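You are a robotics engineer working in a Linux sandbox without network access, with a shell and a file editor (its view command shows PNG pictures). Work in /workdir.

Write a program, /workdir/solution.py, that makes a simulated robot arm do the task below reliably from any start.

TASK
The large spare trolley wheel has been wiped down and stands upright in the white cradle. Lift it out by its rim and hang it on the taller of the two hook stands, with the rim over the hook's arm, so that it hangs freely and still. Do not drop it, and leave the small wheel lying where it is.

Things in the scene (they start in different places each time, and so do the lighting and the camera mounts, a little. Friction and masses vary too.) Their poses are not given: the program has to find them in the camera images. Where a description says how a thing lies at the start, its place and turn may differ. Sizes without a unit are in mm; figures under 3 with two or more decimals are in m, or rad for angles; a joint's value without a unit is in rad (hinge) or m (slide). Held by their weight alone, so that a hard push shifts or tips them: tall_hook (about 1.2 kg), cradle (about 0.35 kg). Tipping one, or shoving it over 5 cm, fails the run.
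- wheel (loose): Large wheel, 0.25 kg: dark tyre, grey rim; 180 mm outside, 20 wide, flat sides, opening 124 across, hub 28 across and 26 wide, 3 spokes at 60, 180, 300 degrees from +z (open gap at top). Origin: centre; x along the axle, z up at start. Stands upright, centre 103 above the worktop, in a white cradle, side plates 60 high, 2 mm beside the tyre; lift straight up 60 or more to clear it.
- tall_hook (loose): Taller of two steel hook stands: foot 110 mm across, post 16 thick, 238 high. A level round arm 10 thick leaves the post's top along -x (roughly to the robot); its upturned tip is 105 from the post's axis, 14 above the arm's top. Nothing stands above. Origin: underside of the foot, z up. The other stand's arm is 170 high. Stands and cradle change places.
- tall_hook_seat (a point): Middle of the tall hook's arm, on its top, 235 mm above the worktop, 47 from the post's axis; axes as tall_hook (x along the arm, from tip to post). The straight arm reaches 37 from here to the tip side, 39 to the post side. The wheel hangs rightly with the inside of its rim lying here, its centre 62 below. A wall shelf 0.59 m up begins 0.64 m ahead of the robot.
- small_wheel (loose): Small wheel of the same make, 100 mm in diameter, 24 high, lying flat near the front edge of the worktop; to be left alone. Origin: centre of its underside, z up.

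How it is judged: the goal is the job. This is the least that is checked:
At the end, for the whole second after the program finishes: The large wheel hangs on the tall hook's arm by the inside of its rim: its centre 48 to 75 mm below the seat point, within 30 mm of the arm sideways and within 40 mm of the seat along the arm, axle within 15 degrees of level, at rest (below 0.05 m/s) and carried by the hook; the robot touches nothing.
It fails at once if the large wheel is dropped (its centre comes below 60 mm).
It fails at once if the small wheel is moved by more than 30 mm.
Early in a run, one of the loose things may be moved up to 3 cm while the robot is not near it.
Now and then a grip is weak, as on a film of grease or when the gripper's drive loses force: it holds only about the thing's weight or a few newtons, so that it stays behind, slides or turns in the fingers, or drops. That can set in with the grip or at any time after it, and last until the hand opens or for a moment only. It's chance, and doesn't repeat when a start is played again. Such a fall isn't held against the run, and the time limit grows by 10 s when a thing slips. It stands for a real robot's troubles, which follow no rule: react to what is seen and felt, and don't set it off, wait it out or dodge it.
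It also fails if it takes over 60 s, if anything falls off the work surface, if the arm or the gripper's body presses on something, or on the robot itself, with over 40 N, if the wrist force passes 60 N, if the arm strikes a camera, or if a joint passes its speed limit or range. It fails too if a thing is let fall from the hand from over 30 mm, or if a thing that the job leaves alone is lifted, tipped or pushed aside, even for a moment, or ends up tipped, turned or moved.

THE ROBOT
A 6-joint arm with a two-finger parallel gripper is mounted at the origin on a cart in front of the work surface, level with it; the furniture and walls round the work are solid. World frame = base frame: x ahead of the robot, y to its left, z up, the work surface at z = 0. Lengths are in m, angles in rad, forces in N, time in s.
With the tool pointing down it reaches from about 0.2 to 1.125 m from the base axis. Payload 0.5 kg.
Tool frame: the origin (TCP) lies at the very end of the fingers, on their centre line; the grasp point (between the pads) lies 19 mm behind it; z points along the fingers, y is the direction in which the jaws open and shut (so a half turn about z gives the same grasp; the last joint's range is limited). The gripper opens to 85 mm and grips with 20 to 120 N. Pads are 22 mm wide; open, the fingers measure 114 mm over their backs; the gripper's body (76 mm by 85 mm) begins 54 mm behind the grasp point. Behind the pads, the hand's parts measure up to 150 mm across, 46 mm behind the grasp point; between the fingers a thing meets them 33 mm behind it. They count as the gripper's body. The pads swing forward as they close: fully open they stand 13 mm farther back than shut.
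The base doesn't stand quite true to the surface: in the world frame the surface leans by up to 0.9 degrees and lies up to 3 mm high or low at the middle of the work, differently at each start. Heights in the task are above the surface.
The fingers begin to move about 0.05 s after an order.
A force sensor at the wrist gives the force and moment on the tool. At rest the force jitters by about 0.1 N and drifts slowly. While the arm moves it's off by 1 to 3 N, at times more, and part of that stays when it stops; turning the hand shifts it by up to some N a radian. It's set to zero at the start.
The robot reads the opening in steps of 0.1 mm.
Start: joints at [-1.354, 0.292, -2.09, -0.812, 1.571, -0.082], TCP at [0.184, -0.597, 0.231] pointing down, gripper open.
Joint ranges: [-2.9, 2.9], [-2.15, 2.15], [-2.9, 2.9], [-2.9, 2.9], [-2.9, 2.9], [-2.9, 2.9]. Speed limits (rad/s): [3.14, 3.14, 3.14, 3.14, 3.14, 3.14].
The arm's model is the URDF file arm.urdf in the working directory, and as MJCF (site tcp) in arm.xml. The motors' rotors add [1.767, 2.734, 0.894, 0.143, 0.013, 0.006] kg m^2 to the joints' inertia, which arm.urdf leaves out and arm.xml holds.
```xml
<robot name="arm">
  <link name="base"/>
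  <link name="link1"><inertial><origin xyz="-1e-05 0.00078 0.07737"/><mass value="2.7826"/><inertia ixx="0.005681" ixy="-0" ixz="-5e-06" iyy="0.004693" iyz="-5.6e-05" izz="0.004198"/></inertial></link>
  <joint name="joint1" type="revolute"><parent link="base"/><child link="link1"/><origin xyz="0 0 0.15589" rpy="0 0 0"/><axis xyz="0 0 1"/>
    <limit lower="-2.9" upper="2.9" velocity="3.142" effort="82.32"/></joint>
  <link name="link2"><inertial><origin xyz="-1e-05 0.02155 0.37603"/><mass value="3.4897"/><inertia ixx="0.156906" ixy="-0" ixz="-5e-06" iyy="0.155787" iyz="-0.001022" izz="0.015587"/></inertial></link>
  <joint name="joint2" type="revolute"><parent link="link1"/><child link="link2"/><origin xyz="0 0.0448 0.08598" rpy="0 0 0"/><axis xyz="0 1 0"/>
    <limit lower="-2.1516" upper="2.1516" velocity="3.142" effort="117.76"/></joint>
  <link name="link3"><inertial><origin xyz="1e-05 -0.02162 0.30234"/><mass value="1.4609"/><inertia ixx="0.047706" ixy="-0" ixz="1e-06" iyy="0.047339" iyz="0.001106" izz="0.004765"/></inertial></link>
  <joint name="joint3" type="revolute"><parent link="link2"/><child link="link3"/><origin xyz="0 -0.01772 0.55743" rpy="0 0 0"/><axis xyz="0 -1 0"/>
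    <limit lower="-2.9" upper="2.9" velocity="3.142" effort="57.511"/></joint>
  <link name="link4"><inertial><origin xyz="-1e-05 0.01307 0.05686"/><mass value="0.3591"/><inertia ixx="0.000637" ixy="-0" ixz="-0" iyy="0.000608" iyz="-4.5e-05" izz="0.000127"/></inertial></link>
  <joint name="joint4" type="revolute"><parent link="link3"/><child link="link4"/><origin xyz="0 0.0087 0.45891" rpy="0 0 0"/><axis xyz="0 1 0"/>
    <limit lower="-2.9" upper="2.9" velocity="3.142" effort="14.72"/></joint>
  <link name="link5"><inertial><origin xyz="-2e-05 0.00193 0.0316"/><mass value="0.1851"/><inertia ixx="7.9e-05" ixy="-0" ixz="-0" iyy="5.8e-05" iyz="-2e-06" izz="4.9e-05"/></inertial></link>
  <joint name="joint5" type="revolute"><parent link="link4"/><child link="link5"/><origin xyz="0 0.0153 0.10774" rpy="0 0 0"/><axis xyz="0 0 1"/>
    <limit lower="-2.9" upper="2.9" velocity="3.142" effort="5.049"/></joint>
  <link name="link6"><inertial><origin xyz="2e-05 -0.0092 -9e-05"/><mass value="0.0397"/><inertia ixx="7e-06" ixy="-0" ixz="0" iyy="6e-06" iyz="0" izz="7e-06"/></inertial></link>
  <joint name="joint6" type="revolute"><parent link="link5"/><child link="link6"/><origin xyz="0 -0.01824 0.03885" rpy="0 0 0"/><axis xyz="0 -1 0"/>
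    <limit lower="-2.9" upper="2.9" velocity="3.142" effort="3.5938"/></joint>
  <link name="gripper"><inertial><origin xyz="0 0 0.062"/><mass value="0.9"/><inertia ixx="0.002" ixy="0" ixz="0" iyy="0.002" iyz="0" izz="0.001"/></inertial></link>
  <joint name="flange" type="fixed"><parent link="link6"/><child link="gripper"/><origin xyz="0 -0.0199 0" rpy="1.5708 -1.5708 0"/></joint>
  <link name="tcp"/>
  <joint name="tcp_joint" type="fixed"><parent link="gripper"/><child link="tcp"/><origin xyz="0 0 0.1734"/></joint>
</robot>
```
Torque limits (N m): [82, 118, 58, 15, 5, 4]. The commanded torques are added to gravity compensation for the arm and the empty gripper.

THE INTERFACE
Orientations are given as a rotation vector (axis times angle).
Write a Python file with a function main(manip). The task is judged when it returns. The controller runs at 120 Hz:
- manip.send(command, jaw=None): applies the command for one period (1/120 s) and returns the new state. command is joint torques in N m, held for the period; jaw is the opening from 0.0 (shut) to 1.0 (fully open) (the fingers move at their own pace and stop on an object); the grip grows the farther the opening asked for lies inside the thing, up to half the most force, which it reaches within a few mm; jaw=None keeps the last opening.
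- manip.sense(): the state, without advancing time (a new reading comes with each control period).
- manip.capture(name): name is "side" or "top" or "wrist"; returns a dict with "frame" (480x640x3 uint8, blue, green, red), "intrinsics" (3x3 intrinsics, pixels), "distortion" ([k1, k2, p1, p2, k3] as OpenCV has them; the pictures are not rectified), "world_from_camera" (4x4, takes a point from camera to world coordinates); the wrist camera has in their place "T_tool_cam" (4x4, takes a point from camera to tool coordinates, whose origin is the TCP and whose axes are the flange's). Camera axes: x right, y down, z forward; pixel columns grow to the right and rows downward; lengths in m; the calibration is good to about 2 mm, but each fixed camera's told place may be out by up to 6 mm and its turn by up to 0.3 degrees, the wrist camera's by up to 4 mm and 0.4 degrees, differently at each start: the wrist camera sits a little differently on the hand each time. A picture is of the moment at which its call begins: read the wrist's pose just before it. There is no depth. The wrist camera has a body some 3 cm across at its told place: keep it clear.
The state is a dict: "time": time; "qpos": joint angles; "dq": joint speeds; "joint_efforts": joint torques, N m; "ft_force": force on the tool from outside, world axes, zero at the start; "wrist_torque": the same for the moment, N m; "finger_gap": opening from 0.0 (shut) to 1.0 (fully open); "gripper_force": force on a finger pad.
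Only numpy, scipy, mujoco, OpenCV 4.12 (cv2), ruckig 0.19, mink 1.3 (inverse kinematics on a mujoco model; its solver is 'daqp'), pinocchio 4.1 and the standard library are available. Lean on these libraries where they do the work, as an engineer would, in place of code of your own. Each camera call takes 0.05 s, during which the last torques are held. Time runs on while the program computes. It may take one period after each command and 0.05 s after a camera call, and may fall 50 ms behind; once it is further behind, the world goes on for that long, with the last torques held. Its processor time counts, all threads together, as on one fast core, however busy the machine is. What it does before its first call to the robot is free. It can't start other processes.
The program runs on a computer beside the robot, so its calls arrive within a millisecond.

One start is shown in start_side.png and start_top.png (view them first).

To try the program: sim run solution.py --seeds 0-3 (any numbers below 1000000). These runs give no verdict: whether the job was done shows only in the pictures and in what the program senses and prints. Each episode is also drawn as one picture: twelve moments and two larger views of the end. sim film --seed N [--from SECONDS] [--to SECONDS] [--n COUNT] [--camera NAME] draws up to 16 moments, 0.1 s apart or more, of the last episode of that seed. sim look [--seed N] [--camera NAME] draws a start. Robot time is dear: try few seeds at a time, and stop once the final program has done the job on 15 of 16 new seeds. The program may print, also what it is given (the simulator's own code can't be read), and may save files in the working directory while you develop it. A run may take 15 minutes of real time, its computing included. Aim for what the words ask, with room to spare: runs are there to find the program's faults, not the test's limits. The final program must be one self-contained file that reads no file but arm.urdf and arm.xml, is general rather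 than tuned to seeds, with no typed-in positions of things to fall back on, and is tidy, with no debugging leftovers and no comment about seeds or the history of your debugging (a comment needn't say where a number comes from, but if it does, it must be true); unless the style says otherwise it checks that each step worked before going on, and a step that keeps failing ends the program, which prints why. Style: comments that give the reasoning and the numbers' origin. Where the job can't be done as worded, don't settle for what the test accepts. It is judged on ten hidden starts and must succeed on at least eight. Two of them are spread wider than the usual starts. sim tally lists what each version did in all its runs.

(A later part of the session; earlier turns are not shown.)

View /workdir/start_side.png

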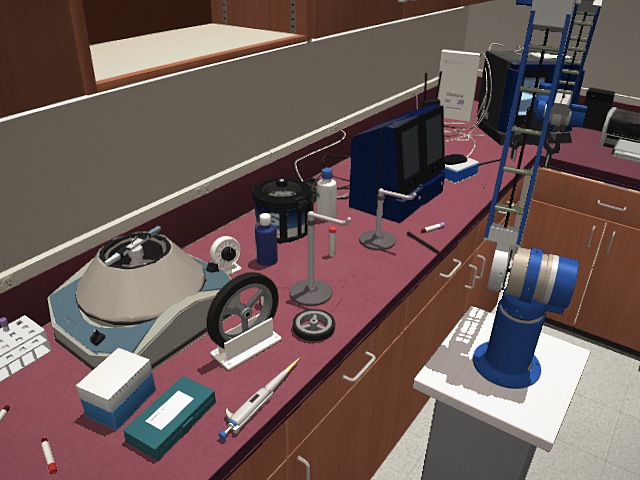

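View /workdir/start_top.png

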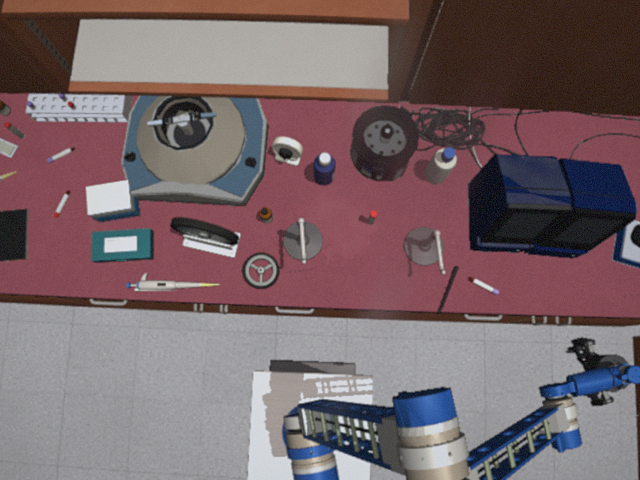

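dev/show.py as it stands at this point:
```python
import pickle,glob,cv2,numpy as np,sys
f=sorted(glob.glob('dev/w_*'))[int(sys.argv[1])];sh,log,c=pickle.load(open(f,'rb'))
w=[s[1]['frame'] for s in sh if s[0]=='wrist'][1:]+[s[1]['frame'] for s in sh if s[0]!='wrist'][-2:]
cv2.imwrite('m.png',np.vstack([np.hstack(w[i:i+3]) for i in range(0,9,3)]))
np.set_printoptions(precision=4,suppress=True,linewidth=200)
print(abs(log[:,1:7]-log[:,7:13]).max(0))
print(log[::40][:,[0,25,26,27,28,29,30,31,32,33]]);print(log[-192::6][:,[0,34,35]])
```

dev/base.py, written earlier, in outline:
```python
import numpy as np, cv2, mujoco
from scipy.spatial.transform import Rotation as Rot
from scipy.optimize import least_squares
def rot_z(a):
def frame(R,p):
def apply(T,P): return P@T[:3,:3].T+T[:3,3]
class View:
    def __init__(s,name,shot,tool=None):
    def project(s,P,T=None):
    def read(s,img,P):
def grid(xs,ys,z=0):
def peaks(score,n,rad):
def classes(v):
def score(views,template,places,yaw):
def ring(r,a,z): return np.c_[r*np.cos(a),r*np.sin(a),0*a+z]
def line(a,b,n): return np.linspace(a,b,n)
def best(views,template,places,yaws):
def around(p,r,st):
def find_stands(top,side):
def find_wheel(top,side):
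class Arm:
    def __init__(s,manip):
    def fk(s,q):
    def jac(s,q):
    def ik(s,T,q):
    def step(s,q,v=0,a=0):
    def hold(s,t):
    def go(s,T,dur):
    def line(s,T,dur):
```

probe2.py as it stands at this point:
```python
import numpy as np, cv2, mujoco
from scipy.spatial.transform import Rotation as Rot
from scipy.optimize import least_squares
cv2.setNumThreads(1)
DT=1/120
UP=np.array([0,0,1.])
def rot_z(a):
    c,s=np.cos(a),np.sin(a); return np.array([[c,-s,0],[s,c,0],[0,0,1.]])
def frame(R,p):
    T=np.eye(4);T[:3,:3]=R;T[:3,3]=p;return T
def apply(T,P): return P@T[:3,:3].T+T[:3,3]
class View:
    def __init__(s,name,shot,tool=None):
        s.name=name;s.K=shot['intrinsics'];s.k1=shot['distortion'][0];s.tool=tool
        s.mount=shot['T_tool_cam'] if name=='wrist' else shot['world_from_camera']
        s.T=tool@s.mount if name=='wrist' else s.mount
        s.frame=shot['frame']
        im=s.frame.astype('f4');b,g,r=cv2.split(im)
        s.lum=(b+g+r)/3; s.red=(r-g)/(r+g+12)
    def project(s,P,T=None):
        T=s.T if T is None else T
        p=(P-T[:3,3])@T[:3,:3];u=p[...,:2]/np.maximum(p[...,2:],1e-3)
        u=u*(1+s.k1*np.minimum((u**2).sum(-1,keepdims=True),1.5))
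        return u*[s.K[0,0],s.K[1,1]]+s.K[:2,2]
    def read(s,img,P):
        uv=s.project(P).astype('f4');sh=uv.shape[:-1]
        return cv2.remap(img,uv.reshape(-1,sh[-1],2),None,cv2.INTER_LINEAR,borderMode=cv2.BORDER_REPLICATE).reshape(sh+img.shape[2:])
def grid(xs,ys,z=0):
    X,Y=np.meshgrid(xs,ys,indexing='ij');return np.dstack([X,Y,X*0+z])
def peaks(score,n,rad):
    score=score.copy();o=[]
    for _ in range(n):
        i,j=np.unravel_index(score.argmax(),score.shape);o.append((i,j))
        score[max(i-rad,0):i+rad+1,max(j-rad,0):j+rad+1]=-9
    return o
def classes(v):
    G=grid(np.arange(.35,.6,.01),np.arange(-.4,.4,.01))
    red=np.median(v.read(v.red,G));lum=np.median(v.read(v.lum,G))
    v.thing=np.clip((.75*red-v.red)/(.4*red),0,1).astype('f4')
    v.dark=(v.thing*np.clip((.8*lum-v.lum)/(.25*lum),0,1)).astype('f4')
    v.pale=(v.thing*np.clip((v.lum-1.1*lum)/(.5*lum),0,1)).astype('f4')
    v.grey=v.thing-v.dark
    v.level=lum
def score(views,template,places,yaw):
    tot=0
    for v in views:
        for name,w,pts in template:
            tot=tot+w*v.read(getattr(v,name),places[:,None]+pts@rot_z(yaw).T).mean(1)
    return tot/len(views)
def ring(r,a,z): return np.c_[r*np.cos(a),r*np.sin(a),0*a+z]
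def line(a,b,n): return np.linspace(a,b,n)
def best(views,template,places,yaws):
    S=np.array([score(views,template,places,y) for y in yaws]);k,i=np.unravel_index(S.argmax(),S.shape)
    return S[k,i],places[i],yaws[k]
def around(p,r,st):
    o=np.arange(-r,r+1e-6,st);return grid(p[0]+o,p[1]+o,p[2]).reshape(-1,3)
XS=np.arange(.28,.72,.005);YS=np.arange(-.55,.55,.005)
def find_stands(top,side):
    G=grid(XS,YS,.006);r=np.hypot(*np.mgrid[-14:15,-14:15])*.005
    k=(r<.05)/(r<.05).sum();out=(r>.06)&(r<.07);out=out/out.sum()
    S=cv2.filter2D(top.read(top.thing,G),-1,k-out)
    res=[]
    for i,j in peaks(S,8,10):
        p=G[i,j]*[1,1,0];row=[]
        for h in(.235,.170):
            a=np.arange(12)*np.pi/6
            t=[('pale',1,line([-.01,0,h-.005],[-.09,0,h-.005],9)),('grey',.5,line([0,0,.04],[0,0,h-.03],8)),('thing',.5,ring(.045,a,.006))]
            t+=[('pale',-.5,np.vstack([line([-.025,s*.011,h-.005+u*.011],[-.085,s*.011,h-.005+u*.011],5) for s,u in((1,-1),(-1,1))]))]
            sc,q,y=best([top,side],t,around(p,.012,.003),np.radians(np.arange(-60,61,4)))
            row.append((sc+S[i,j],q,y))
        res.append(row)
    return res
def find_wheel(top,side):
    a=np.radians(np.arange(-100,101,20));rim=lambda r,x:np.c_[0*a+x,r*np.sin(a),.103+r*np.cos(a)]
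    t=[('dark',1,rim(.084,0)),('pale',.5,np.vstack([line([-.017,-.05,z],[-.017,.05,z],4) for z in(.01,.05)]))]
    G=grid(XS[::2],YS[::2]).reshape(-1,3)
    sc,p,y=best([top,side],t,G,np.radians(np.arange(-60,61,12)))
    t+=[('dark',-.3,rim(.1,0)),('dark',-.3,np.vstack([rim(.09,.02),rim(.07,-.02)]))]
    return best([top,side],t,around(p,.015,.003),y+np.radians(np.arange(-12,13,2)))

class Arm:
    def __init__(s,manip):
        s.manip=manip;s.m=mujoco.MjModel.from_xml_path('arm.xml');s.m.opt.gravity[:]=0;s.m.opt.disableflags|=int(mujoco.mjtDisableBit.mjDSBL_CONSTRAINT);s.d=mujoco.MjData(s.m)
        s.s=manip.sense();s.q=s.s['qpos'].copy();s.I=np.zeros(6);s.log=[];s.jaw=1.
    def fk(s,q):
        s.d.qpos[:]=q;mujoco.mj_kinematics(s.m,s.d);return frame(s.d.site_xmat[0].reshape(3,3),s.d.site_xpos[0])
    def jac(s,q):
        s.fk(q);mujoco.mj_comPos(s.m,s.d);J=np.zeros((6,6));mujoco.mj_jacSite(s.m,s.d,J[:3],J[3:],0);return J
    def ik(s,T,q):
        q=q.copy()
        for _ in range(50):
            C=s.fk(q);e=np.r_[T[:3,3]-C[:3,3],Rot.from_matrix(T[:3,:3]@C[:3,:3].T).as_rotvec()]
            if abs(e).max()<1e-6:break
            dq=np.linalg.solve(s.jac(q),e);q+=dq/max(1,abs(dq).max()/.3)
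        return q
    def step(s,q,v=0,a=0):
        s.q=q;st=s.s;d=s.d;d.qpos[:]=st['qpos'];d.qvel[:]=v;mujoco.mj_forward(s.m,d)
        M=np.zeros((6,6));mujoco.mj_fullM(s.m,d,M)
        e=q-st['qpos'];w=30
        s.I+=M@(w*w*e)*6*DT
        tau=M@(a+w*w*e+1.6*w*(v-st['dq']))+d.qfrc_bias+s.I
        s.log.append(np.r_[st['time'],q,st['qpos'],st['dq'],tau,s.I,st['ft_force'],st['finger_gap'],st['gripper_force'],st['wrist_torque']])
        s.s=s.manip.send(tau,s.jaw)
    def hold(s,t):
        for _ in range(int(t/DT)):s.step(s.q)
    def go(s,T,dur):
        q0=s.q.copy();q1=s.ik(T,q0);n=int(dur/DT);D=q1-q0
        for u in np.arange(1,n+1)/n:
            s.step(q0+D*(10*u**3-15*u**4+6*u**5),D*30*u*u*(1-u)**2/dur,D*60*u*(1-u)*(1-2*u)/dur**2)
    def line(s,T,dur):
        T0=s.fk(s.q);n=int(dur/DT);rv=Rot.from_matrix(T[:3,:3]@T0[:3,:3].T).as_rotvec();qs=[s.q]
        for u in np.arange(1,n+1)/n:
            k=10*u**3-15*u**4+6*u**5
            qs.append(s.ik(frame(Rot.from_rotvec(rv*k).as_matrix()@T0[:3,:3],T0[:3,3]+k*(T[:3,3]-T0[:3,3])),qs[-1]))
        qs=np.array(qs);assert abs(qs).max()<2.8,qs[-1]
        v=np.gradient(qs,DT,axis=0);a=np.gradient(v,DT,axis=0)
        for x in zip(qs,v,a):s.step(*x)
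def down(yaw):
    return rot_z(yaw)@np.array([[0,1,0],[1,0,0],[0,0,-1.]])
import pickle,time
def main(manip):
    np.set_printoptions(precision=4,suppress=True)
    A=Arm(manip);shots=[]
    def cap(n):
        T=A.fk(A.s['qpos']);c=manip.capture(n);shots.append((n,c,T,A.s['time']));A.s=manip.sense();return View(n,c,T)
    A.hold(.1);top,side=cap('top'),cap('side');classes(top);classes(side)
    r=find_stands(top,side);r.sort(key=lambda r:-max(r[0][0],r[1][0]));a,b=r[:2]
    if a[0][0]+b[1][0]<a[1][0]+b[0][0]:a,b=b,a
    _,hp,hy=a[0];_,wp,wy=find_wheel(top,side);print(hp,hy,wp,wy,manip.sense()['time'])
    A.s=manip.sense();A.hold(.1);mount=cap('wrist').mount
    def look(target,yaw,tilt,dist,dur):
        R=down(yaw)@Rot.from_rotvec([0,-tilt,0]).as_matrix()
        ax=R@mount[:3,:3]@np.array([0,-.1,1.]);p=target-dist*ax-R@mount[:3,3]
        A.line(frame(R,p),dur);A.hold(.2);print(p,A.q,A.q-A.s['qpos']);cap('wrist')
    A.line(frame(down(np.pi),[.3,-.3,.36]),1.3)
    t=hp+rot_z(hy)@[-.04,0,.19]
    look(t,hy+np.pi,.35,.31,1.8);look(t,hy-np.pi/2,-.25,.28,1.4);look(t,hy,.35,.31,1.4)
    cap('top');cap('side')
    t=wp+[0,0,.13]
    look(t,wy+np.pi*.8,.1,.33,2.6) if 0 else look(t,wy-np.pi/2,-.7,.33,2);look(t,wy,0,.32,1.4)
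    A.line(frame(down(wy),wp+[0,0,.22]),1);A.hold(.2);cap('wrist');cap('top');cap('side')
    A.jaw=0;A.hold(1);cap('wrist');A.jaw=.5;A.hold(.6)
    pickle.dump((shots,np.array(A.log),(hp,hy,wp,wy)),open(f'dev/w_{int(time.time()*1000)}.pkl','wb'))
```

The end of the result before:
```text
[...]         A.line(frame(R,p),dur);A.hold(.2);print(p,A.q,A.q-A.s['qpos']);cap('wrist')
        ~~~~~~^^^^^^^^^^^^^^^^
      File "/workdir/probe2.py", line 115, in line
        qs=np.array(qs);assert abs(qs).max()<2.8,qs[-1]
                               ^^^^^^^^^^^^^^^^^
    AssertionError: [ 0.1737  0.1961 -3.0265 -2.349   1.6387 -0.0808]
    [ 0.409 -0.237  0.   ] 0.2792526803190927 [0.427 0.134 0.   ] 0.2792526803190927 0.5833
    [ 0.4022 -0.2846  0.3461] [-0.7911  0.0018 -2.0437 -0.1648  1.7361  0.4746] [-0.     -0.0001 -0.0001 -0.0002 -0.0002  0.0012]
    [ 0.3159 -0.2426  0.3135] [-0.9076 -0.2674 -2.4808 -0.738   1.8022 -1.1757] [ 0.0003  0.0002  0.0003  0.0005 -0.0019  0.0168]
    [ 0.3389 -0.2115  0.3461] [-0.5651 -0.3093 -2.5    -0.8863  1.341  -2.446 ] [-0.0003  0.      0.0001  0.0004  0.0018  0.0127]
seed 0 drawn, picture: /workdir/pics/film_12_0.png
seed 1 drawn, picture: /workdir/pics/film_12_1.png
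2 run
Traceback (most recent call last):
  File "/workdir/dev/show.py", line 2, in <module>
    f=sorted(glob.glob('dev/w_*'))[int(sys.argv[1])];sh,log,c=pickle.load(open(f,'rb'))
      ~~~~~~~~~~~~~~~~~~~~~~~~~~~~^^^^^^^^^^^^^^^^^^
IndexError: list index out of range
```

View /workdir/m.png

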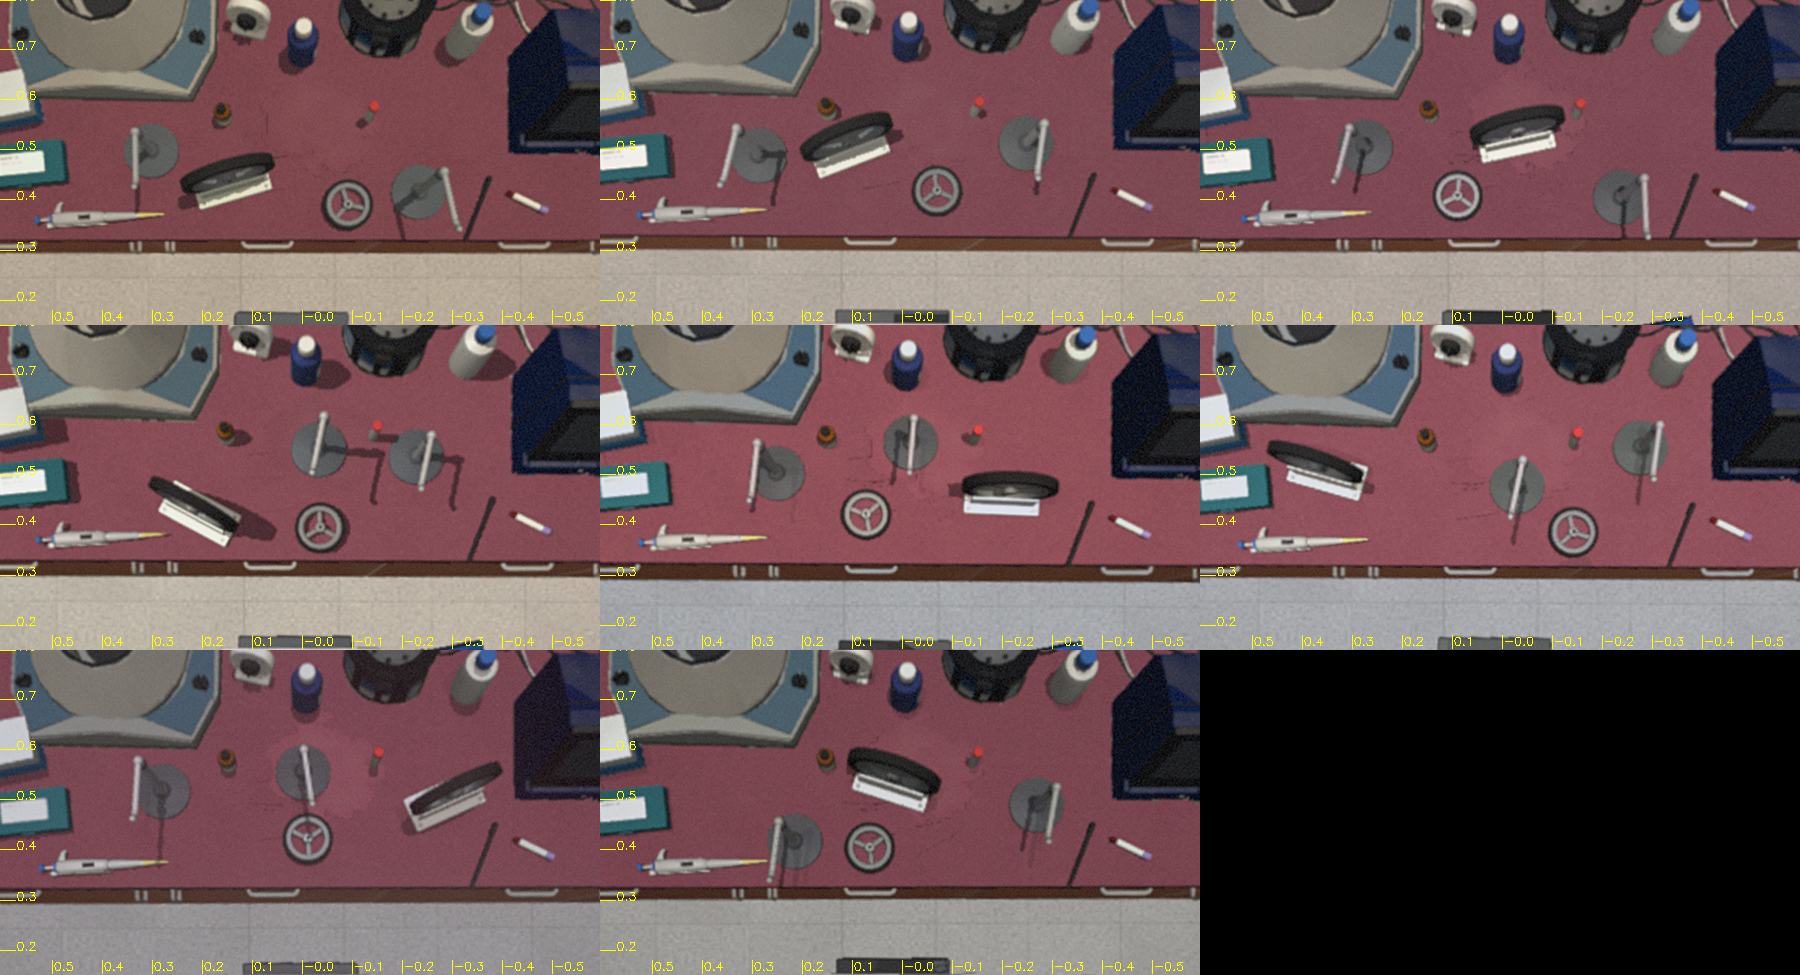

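```bash
cd /workdir; python - <<'E'
s=open('probe2.py').read()
s=s.replace("look(t,wy+np.pi*.8,.1,.33,2.6) if 0 else look(t,wy-np.pi/2,-.7,.33,2);look(t,wy,0,.32,1.4)","look(t,wy-np.pi/2,.05,.33,2);look(t+rot_z(wy)@[-.11,0,0],wy,0,.32,1.4)")
open('probe2.py','w').write(s)
E
sim run probe2.py --seeds 0-1 | grep -v '^    \['; python dev/show.py 0
```

View /workdir/m.png

```text
seed 0: ran (15.75 s, 0.39 s of it while the program computed)
  peaks (forces smoothed over 0.04 s; joint_speed as a share of its limit): {'wrist_N': 1.32, 'joint_speed': 0.74}
  printed:
seed 1: ran (15.76 s, 0.4 s of it while the program computed)
  peaks (forces smoothed over 0.04 s; joint_speed as a share of its limit): {'wrist_N': 1.19, 'joint_speed': 0.74}
  printed:
seed 0 drawn, picture: /workdir/pics/film_14_0.png
seed 1 drawn, picture: /workdir/pics/film_14_1.png
2 run
[0.0041 0.0047 0.0055 0.0123 0.0255 0.046 ]
[[  0.       0.       0.       0.       0.       0.       0.       0.       0.       0.    ]
 [  0.8833   1.2515  -2.8742  -0.9566   0.0696   0.0253   0.0073  -0.5197  -0.967   -0.1604]
 [  1.2167   5.389  -12.3609  -3.8659   1.0189   0.1136   0.257   -0.2753  -0.6089  -0.1684]
 [  1.55     6.8967 -14.3075  -4.0104   1.2118   0.1562   0.3517  -0.0346   0.9661   0.6017]
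 [  1.8833   6.5297 -11.8208  -3.0872   1.1697   0.1555   0.3092   0.016    1.002    1.2426]
 [  2.2167   4.8025  -8.095    1.8216   1.0487   0.1332   0.1867  -0.0928  -0.3141   0.16  ]
 [  2.55     4.7424   8.8509   3.6945   1.0749   0.2977  -0.0363  -0.3189   0.0842   0.0538]
 [  2.8833   4.9565  10.6986   4.0004   1.1307   0.3313  -0.2337  -0.534    0.0644   0.4151]
 [  3.2167   4.9798  11.081    4.0671   1.1422   0.338   -0.2358   0.4776  -0.0289  -0.2375]
 [  3.55     4.8032  10.7027   3.8772   1.091    0.3267  -0.2264   0.375    0.0798  -0.3664]
 [  3.8833   4.5862   9.9634   3.6223   1.0207   0.3111  -0.2106   0.1007   0.0645  -0.2576]
 [  4.2667   4.6357   6.7848   2.2438   0.8279   0.2843  -0.2114   0.6566  -0.5868   0.5782]
 [  4.6      4.6109 -10.1841  -3.8965  -1.0632  -0.2547  -0.3434   1.3385  -0.561    0.9805]
 [  4.9333  -3.8729 -11.7369  -4.7364  -1.3409  -0.1374  -0.498   -0.2375   0.4081   0.3878]
 [  5.2667  -5.4434 -10.7192  -4.3453  -1.215    0.3646  -0.436   -0.0051   1.2337  -0.0995]
 [  5.6     -4.6973  -9.4637  -3.6532  -1.0389   0.3214  -0.2226   0.0184   0.9146   0.6301]
 [  5.9833   0.0831  -9.5079  -1.5194  -0.7378   0.2309  -0.0863  -1.2923   0.4023  -0.1377]
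 [  6.3167   5.6879  -9.5765   3.4831   0.9484  -0.3844  -0.343   -0.4249   1.1721  -0.1316]
 [  6.65     6.4499  -9.6465  -1.0956  -0.8363  -0.438   -0.4343  -0.4788   1.0772   0.1983]
 [  6.9833   5.5161  -9.4755  -3.6473  -1.1486  -0.3728  -0.354   -0.8533   1.4481   0.0275]
 [  7.3167   4.4894  -9.3002  -3.5398  -1.0347  -0.3028  -0.1922  -1.0739   1.1254   0.1012]
 [  7.8      4.743   -9.6612  -2.7466   0.0074  -0.2742   0.0771  -1.3568   0.7674   0.8543]
 [  8.1333   6.4041  -9.4532   3.3313   1.163   -0.3347   0.3761  -0.4055   1.2019   0.1875]
 [  8.4667   7.601    7.5901   3.938    1.2494   0.0701   0.5046  -0.0507   1.3439  -0.5302]
 [  8.8      7.238   10.8095   3.9171   1.0437   0.3889   0.4983   0.5637   0.9777   0.151 ]
 [  9.1333   6.1221  10.7882   3.7148  -0.9425   0.361    0.3908   0.1602   1.6099   0.6295]
 [  9.4667   5.0102  10.0273   3.5623  -1.0517   0.3132   0.2565   0.3674   1.0871   0.1761]
 [  9.85     4.2279   9.2019   3.4459  -1.0082   0.28     0.1511   0.2771   0.8948   0.3564]
 [ 10.1833  -2.5778  -8.2716  -2.9363  -1.0139   0.0496  -0.2605   0.5929   1.8427   1.3138]
 [ 10.5167  -4.9185 -11.447   -4.072   -1.0289  -0.2756  -0.4894   0.1454   0.258   -0.2238]
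 [ 10.85    -5.1925 -11.4264  -4.0264   0.6718  -0.1918  -0.4751  -1.6284   1.9104   0.8796]
 [ 11.1833  -4.7671  -9.9429  -3.6886   1.0387   0.2144  -0.2757  -0.8055   1.3014   0.3997]
 [ 11.5667  -4.0948  -4.791   -3.3954   0.8508   0.2927  -0.0745  -1.2874   0.9064   1.1449]
 [ 11.9      4.4151  12.2369   1.8794  -1.145    0.2437   0.1966  -1.3248   1.5057   1.6027]
 [ 12.2333   4.937   13.7277   3.5928  -1.2317   0.06     0.224   -0.4929   2.0594   0.1891]
 [ 12.5667   4.5008  10.2666   3.4201  -1.0361  -0.143    0.2063  -0.9604   1.1903   0.585 ]
 [ 13.05     4.1114   6.8328   3.1705  -0.8432  -0.3041   0.1902  -1.0369   1.0985   0.638 ]
 [ 13.3833   4.0248   3.3947   2.9271  -0.6511  -0.286    0.174   -0.8844   1.247    0.5489]
 [ 13.7167   3.9419  -0.0425   2.6825  -0.4589  -0.2656   0.1579  -1.0219   1.0637   0.4832]
 [ 14.1      3.8594  -3.4823   2.438   -0.2666  -0.2452   0.1418  -1.0364   1.2164   0.5625]
 [ 14.4333   3.7776  -6.92     2.1911  -0.0738  -0.2248   0.1257  -0.9281   1.1323   0.3998]]
[[12.8083  0.9995  0.    ]
 [12.8583  0.9995  0.    ]
 [12.9083  0.9352  0.    ]
 [12.9583  0.8567  0.    ]
 [13.0083  0.7751  0.    ]
 [13.0583  0.692   0.    ]
 [13.1083  0.6041  0.    ]
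 [13.1583  0.5147  0.    ]
 [13.2083  0.4237  0.    ]
 [13.2583  0.3311  0.    ]
 [13.3083  0.2369  0.    ]
 [13.3583  0.1444  0.    ]
 [13.4083  0.0549  0.    ]
 [13.4583  0.0031  0.    ]
 [13.5083  0.      0.    ]
 [13.5583  0.      0.    ]
 [13.6083  0.      0.    ]
 [13.6583  0.      0.    ]
 [13.7083  0.      0.    ]
 [13.7583  0.      0.    ]
 [13.8583  0.      0.    ]
 [13.9083  0.      0.    ]
 [13.9583  0.069   0.    ]
 [14.0083  0.1553  0.    ]
 [14.0583  0.2432  0.    ]
 [14.1083  0.3311  0.    ]
 [14.1583  0.4189  0.    ]
 [14.2083  0.4927  0.    ]
 [14.2583  0.5005  0.    ]
 [14.3083  0.5005  0.    ]
 [14.3583  0.5005  0.    ]
 [14.4083  0.5005  0.    ]]
```

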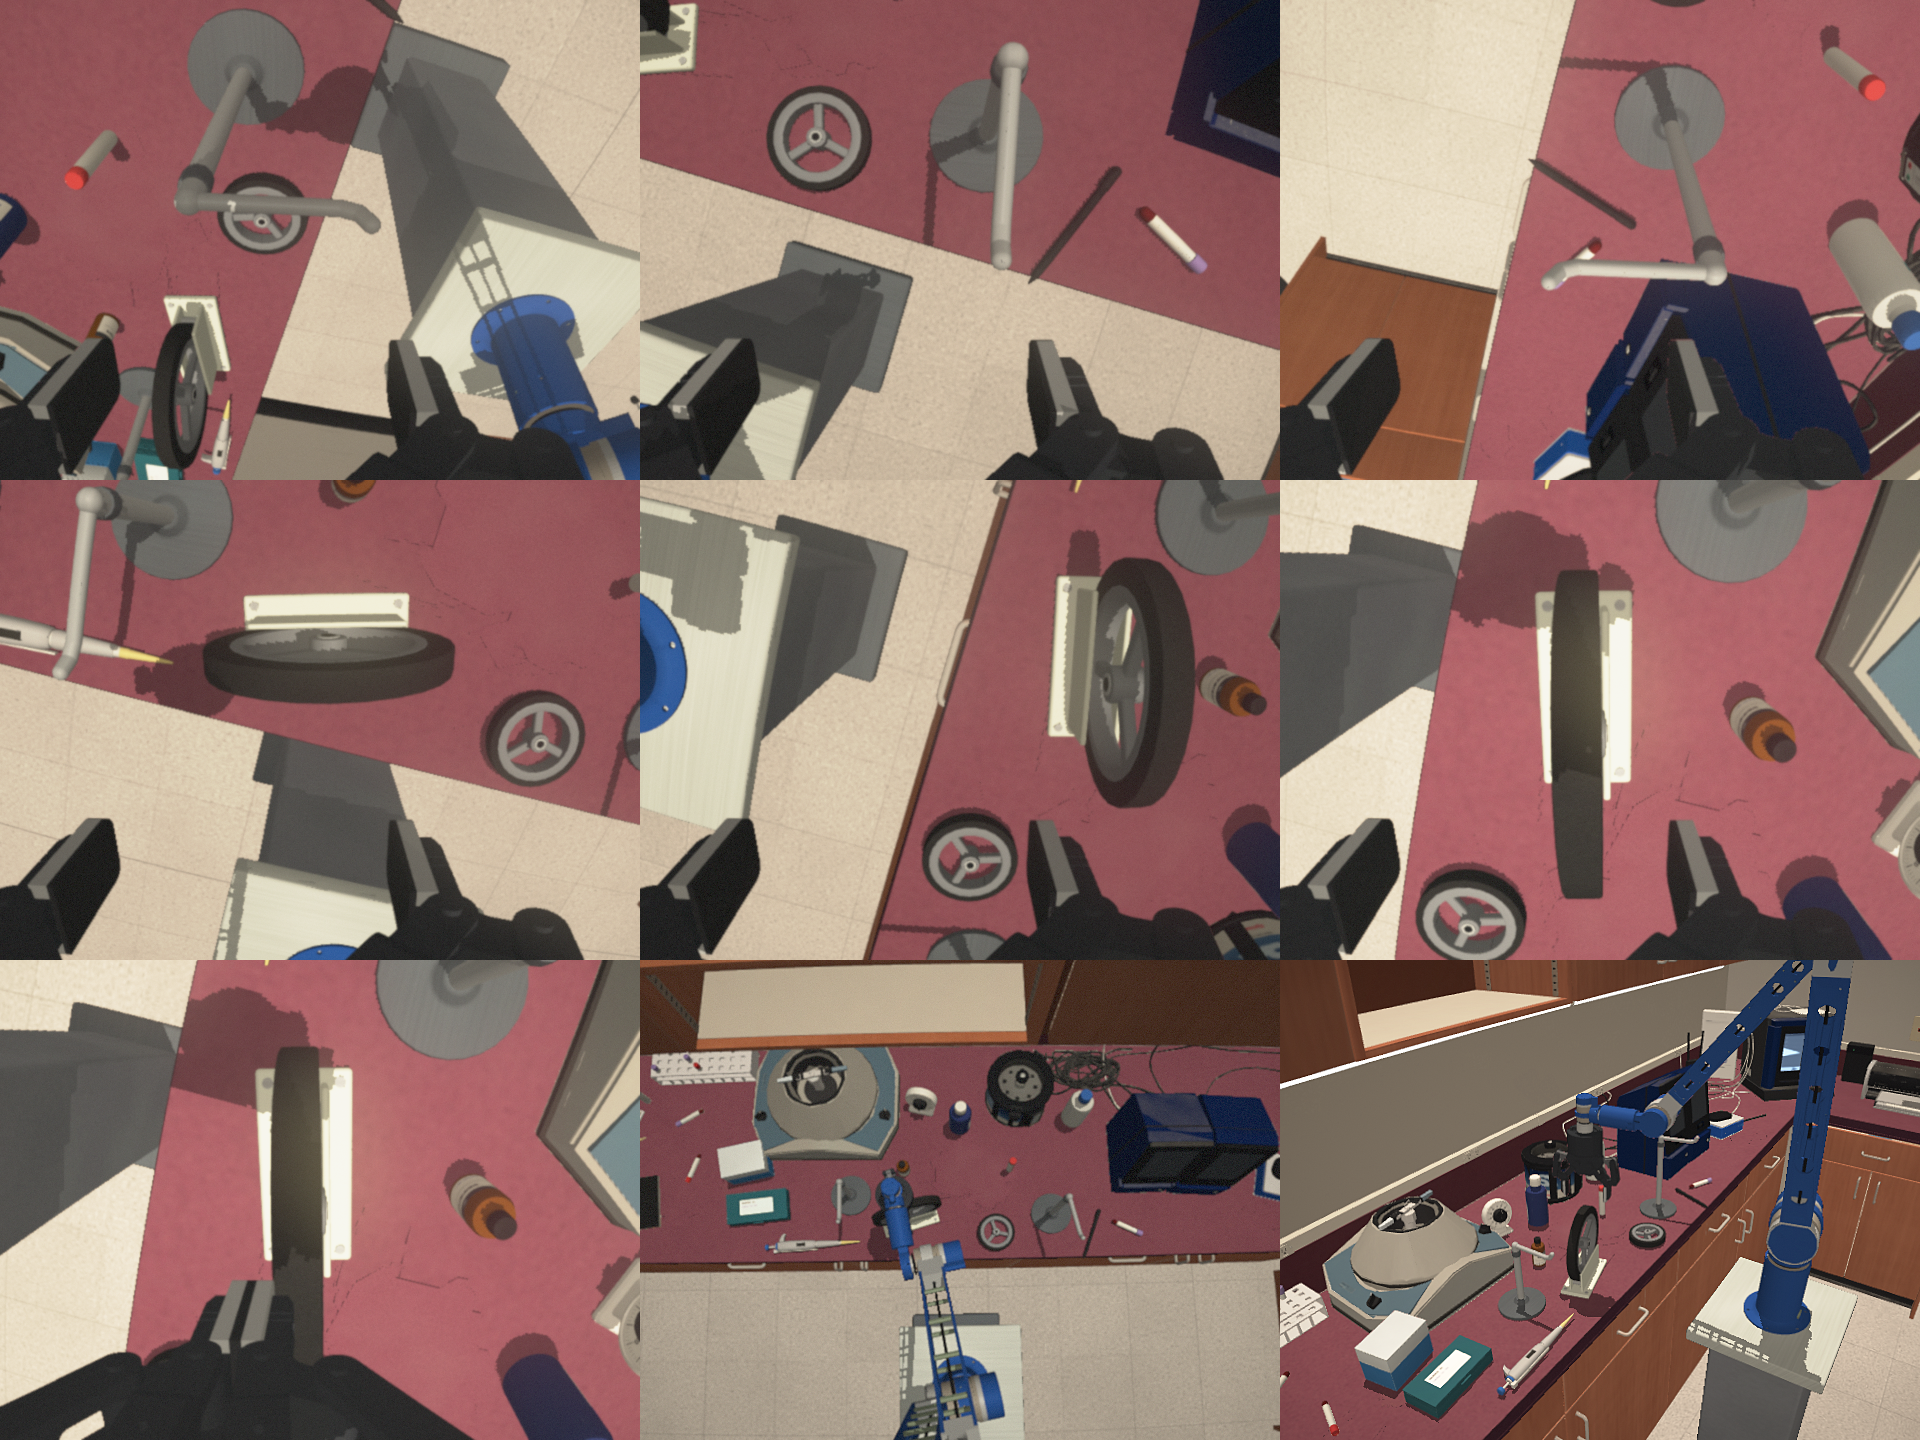

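```bash
cd /workdir; cat > dev/fit.py <<'E'
from base import *
def unit(v): return v/np.linalg.norm(v,axis=-1,keepdims=True)
def nudge(T,d): return frame(Rot.from_rotvec(d[3:]).as_matrix()@T[:3,:3],T[:3,3]+d[:3])
def rod(a,b,r,n,eye):
    P=np.linspace(a,b,n);t=unit(np.subtract(b,a));s=unit(np.cross(t,eye-P))
    return np.vstack([P+r*s,P-r*s]),np.tile(t,(2*n,1))
def ball(c,r,away,n,eye):
    v=unit(eye-c);u=unit(away-v*(v@away));w=np.cross(v,u);a=np.linspace(-1.1,1.1,n)[:,None]
    return c+r*(u*np.cos(a)+w*np.sin(a)),w*np.cos(a)-u*np.sin(a)
def stand_outline(eye,h=.235,foot=.008):
    z=h-.005;a=np.arange(36)*np.pi/18;n=ring(1,a,0);P=n*.055
    P[:,2]=np.where(((eye-P)*n).sum(1)>0,0,foot)
    parts=[(P,np.cross(UP,n)),rod([0,0,.035],[0,0,z-.035],.008,14,eye),rod([-.016,0,z],[-.08,0,z],.005,14,eye),
      rod([-.089,0,z+.0044],[-.098,0,z+.0123],.005,3,eye),ball(np.array([-.1,0,z+.014]),.005,np.array([-.75,0,.66]),4,eye),ball(np.array([0,0,z]),.008,np.array([.7,0,.7]),4,eye)]
    return np.vstack([p[0] for p in parts]),np.vstack([p[1] for p in parts])
def wheel_outline(eye,tyre=.074,low=-.035):
    a=np.arange(72)*np.pi/36;n=np.c_[0*a,np.sin(a),np.cos(a)];t=np.cross([1,0,0],n);X=np.array([.01,0,0])
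    tread=n@eye>.09;P=[];T=[]
    for s in(1,-1):
        face=s*eye[0]>.01
        k=tread!=face;P.append(.09*n[k]+s*X);T.append(t[k])
        if s*eye[0]>.12*np.linalg.norm(eye):P.append(tyre*n[::2]+s*X);T.append(t[::2])
    d=np.hypot(eye[1],eye[2]);b=np.arctan2(eye[1],eye[2])
    if d>.09:
      for s in(1,-1):
        c=b+s*np.arccos(.09/d);P.append(np.c_[np.linspace(-.007,.007,4),np.full(4,.09*np.sin(c)),np.full(4,.09*np.cos(c))]);T.append(np.tile([1,0,0],(4,1)))
    P,T=np.vstack(P),np.vstack(T);k=P[:,2]>low
    return P[k],T[k]
def prep(v):
    im=cv2.GaussianBlur(np.dstack([.5*np.log(v.lum+20),1.2*v.red]),(0,0),.8)
    v.gx=cv2.Sobel(im,-1,1,0,scale=1/8);v.gy=cv2.Sobel(im,-1,0,1,scale=1/8)
    v.grad=np.dstack([v.gx,v.gy])
def sample(img,uv): return cv2.remap(img,uv.astype('f4'),None,cv2.INTER_LINEAR)
def strength(v,uv,n):
    g=sample(v.grad,uv);return np.hypot(g[...,0]*n[...,0]+g[...,2]*n[...,1],g[...,1]*n[...,0]+g[...,3]*n[...,1])
def visible(v,outline,pose):
    P,t=outline(apply(np.linalg.inv(pose),v.T[:3,3]));W=apply(pose,P);uv=v.project(W)
    n=unit(v.project(apply(pose,P+1e-4*t))-uv)@[[0,1],[-1,0]]
    k=(uv>6).all(1)&(uv<[634,335 if v.name=='wrist' else 474]).all(1)
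    return P[k],uv[k],n[k]
def sweep(v,outline,pose,span,turn):
    P,uv,n=visible(v,outline,pose);W=P@pose[:3,:3].T
    px=np.linalg.norm(pose[:3,3]-v.T[:3,3])/v.K[0,0]
    off=around(pose[:3,3],span,span/10);bestv=(-1,)
    for y in np.linspace(-turn,turn,9):
        U=v.project(off[:,None]+W@rot_z(y).T)
        s=np.max([strength(v,U+k*n,n) for k in((-2,0,2) if span/10>2*px else (0,))],0)
        s=(s/(s+.03)).mean(1);i=s.argmax()
        if s[i]>bestv[0]:bestv=(s[i],frame(rot_z(y)@pose[:3,:3],off[i]))
    return bestv[1]
def edges(v,outline,pose,reach):
    P,uv,n=visible(v,outline,pose);o=np.arange(-reach-1,reach+1.1,.5)
    s=strength(v,uv[:,None]+o[:,None]*n[:,None],n[:,None])
    mid=s[:,1:-1];w=np.where((mid>=s[:,:-2])&(mid>s[:,2:]),mid,0)*np.exp(-.5*(o[1:-1]/reach)**2)
    i=w.argmax(1)+1;r=np.arange(len(i));k=w.max(1)>.015
    a,b,c=s[r,i-1],s[r,i],s[r,i+1];d=o[i]+.25*(a-c)/np.minimum(a-2*b+c,-1e-9)
    return P[k],(uv+d[:,None]*n)[k],n[k],len(P)
def resid(v,m,pose,T=None): return ((v.project(apply(pose,m[0]),T)-m[1])*m[2]).sum(1)
def lock(v,outline,pose,sig):
    for reach in(6,3,2):
        m=edges(v,outline,pose,reach)
        x=least_squares(lambda x:np.r_[resid(v,m,nudge(pose,x*sig)),x],np.zeros(6),loss='soft_l1',f_scale=.7,max_nfev=8).x
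        pose=nudge(pose,x*sig)
    return pose,m,(abs(resid(v,m,pose))<1).sum()/m[3]
def draw(v,outline,pose,m=None,z=2):
    im=cv2.resize(v.frame,None,fx=z,fy=z,interpolation=cv2.INTER_CUBIC)
    for p in visible(v,outline,pose)[1]:cv2.circle(im,tuple(((p+.5)*z).astype(int)),1,(0,255,0),-1)
    return im
E
cat > dev/t2.py <<'E'
import sys,pickle,glob,time;sys.path.insert(0,'dev')
from fit import *
np.set_printoptions(precision=4,suppress=True,linewidth=200)
for f in sorted(glob.glob('dev/w_*.pkl')):
    sh,log,(hp,hy,wp,wy)=pickle.load(open(f,'rb'))
    V=[View(n,c,T) for n,c,T,t in sh];[prep(v) for v in V]
    poses=[frame(rot_z(hy),hp),frame(rot_z(wy),wp+.103*UP)];O=[stand_outline,wheel_outline];obs=[]
    for k,i in[(0,3),(0,4),(0,5),(0,1),(1,8),(1,9),(1,10),(1,1)]:
        v=V[i];t=time.time();p=sweep(v,O[k],poses[k],.04 if i>1 else .015,.25);p=sweep(v,O[k],p,.008,.06);t1=time.time()
        p,m,q=lock(v,O[k],p,np.array([.005,.005,.005,.02,.02,.05]));print(k,i,p[:3,3],Rot.from_matrix(p[:3,:3]).as_rotvec(),round(q,2),m[3],round(t1-t,2),round(time.time()-t1,2))
        obs.append((k,v,m))
    sig=np.r_[[.03,.03,.004,.01,.01,.3],[.03,.03,.004,.03,.03,.3],[.0025]*3,[.004]*3,[.004]*3,[.003]*3]
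    def un(x):
        d=(x*sig).reshape(-1,6);return [nudge(poses[k],d[k]) for k in(0,1)],lambda v:v.tool@nudge(v.mount,d[2]) if v.name=='wrist' else nudge(v.mount,d[3])
    def F(x):
        P,C=un(x);return np.concatenate([resid(v,m,P[k],C(v))*.6 for k,v,m in obs]+[x])
    t=time.time();r=least_squares(F,np.zeros(24),loss='soft_l1',f_scale=.5);print(time.time()-t,r.nfev);print((r.x*sig).reshape(-1,6));print((np.sqrt(np.diag(np.linalg.inv(r.jac.T@r.jac)))*sig).reshape(-1,6))
    P,C=un(r.x);print([np.median(abs(resid(v,m,P[k],C(v)))).round(2) for k,v,m in obs]);print(P[0][:3,3],P[1][:3,3],P[0][:3,2],P[1][:3,0])
    for k,v,m in obs:v.T=C(v)
    ims=[draw(v,O[k],P[k])[:720,200:1000] for k,v,m in obs if v.name=='wrist']
    cv2.imwrite('m.png',np.vstack([np.hstack(ims[:3]),np.hstack(ims[3:])]))
    v=np.gradient(log[:,1:7],log[:,0],axis=0)
    for j in range(6):
        k=abs(v[:,j])>.05;print(j,np.linalg.lstsq(np.c_[np.sign(v[k,j]),v[k,j],v[k,j]*0+1],log[k,25+j],rcond=None)[0],end=' ')
    print()
E
python dev/t2.py
```

View /workdir/m.png

```text
0 3 [ 0.4457 -0.2495  0.0003] [0.0016 0.0101 0.228 ] 0.87 106 0.15 0.02
0 4 [ 0.4401 -0.2516 -0.0021] [0.0034 0.015  0.2239] 0.69 106 0.16 0.02
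0 5 [ 0.4418 -0.2574 -0.0004] [0.002  0.0173 0.2251] 0.84 106 0.16 0.02
0 1 [ 0.4192 -0.2476 -0.0009] [0.0123 0.0159 0.2107] 0.97 106 0.11 0.02
1 8 [0.436  0.1317 0.099 ] [-0.0021  0.0257  0.2894] 0.79 76 0.08 0.01
1 9 [0.4406 0.1273 0.0991] [-0.0002  0.0011  0.2939] 0.76 76 0.07 0.01
1 10 [0.4384 0.1268 0.0985] [-0.0018  0.0207  0.2861] 0.9 42 0.03 0.01
1 1 [0.4357 0.1315 0.1023] [-0.0015  0.0257  0.2984] 0.94 72 0.05 0.01
0.24334216117858887 24
[[ 0.0345 -0.0164  0.0002 -0.0003  0.0135 -0.0549]
 [ 0.0135 -0.0033 -0.0008 -0.1316 -0.0223  0.0132]
 [ 0.0025  0.0021 -0.0009 -0.0013  0.0013  0.0016]
 [-0.0178 -0.0195 -0.0143 -0.0114 -0.      0.0342]]
[[0.0003 0.0003 0.0006 0.0018 0.0018 0.0049]
 [0.0003 0.0003 0.0011 0.0291 0.0093 0.0035]
 [0.0007 0.0005 0.0009 0.0013 0.0019 0.0028]
 [0.0083 0.0053 0.0081 0.0052 0.0028 0.0045]]
[np.float64(0.37), np.float64(0.5), np.float64(0.36), np.float64(0.28), np.float64(0.57), np.float64(0.52), np.float64(0.45), np.float64(0.76)]
[ 0.4435 -0.2534  0.0002] [0.4405 0.1307 0.1022] [ 0.0135 -0.0001  0.9999] [ 0.9577  0.2872 -0.0157]
0 [3.5786 5.1463 0.1429] 1 [ 6.8308  9.2463 -0.2221] 2 [1.9871 6.2542 0.4696] 3 [0.3436 1.4492 0.1502] 4 [0.1394 0.429  0.0293] 5 [ 0.1458  0.1613 -0.0019] 
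0 3 [0.4873 0.267  0.0031] [ 0.0014 -0.0012 -0.2391] 0.79 106 0.11 0.01
0 4 [0.4826 0.2647 0.0034] [ 0.0148  0.0027 -0.2398] 0.82 106 0.1 0.01
0 5 [0.4846 0.2602 0.0042] [ 0.0136  0.0072 -0.2516] 0.88 106 0.11 0.02
0 1 [ 0.4843  0.2809 -0.0084] [ 0.0182  0.0096 -0.2405] 0.97 106 0.09 0.02
1 8 [0.4934 0.1    0.1023] [-0.0015  0.011   0.3744] 0.8 76 0.09 0.01
1 9 [0.5014 0.0991 0.1016] [ 0.0013 -0.0079  0.3771] 0.78 76 0.07 0.01
1 10 [0.5281 0.0973 0.1114] [ 0.005  -0.0323  0.4115] 0.85 26 0.03 0.01
1 1 [0.485  0.1176 0.1029] [-0.0022  0.0166  0.387 ] 0.9 72 0.05 0.01
0.12529611587524414 19
[[ 0.0023 -0.0187  0.0017  0.0098  0.0015  0.0344]
 [ 0.0004 -0.0005  0.001  -0.1336 -0.046   0.0871]
 [ 0.0079 -0.0036 -0.0016 -0.0089 -0.0076  0.0039]
 [ 0.0001 -0.0518 -0.0023  0.0021  0.0032  0.0293]]
[[0.0003 0.0003 0.0008 0.0018 0.0018 0.0056]
 [0.0004 0.0004 0.0012 0.0368 0.014  0.0044]
 [0.0012 0.0006 0.0009 0.0015 0.0024 0.0035]
 [0.0037 0.0063 0.0047 0.0043 0.0045 0.0051]]
[np.float64(0.45), np.float64(0.35), np.float64(0.34), np.float64(0.66), np.float64(0.67), np.float64(0.76), np.float64(42.11), np.float64(1.48)]
[0.4863 0.2633 0.0017] [0.4994 0.1025 0.104 ] [ 0.0017 -0.0098  1.    ] [0.9336 0.3584 0.0012]
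0 [ 3.7564  4.8524 -0.0945] 1 [ 8.5151  5.517  -0.6358] 2 [ 2.0685  5.7661 -0.2054] 3 [0.5929 0.8539 0.0201] 4 [0.0355 0.7581 0.082 ] 5 [0.1357 0.1742 0.0234]
```

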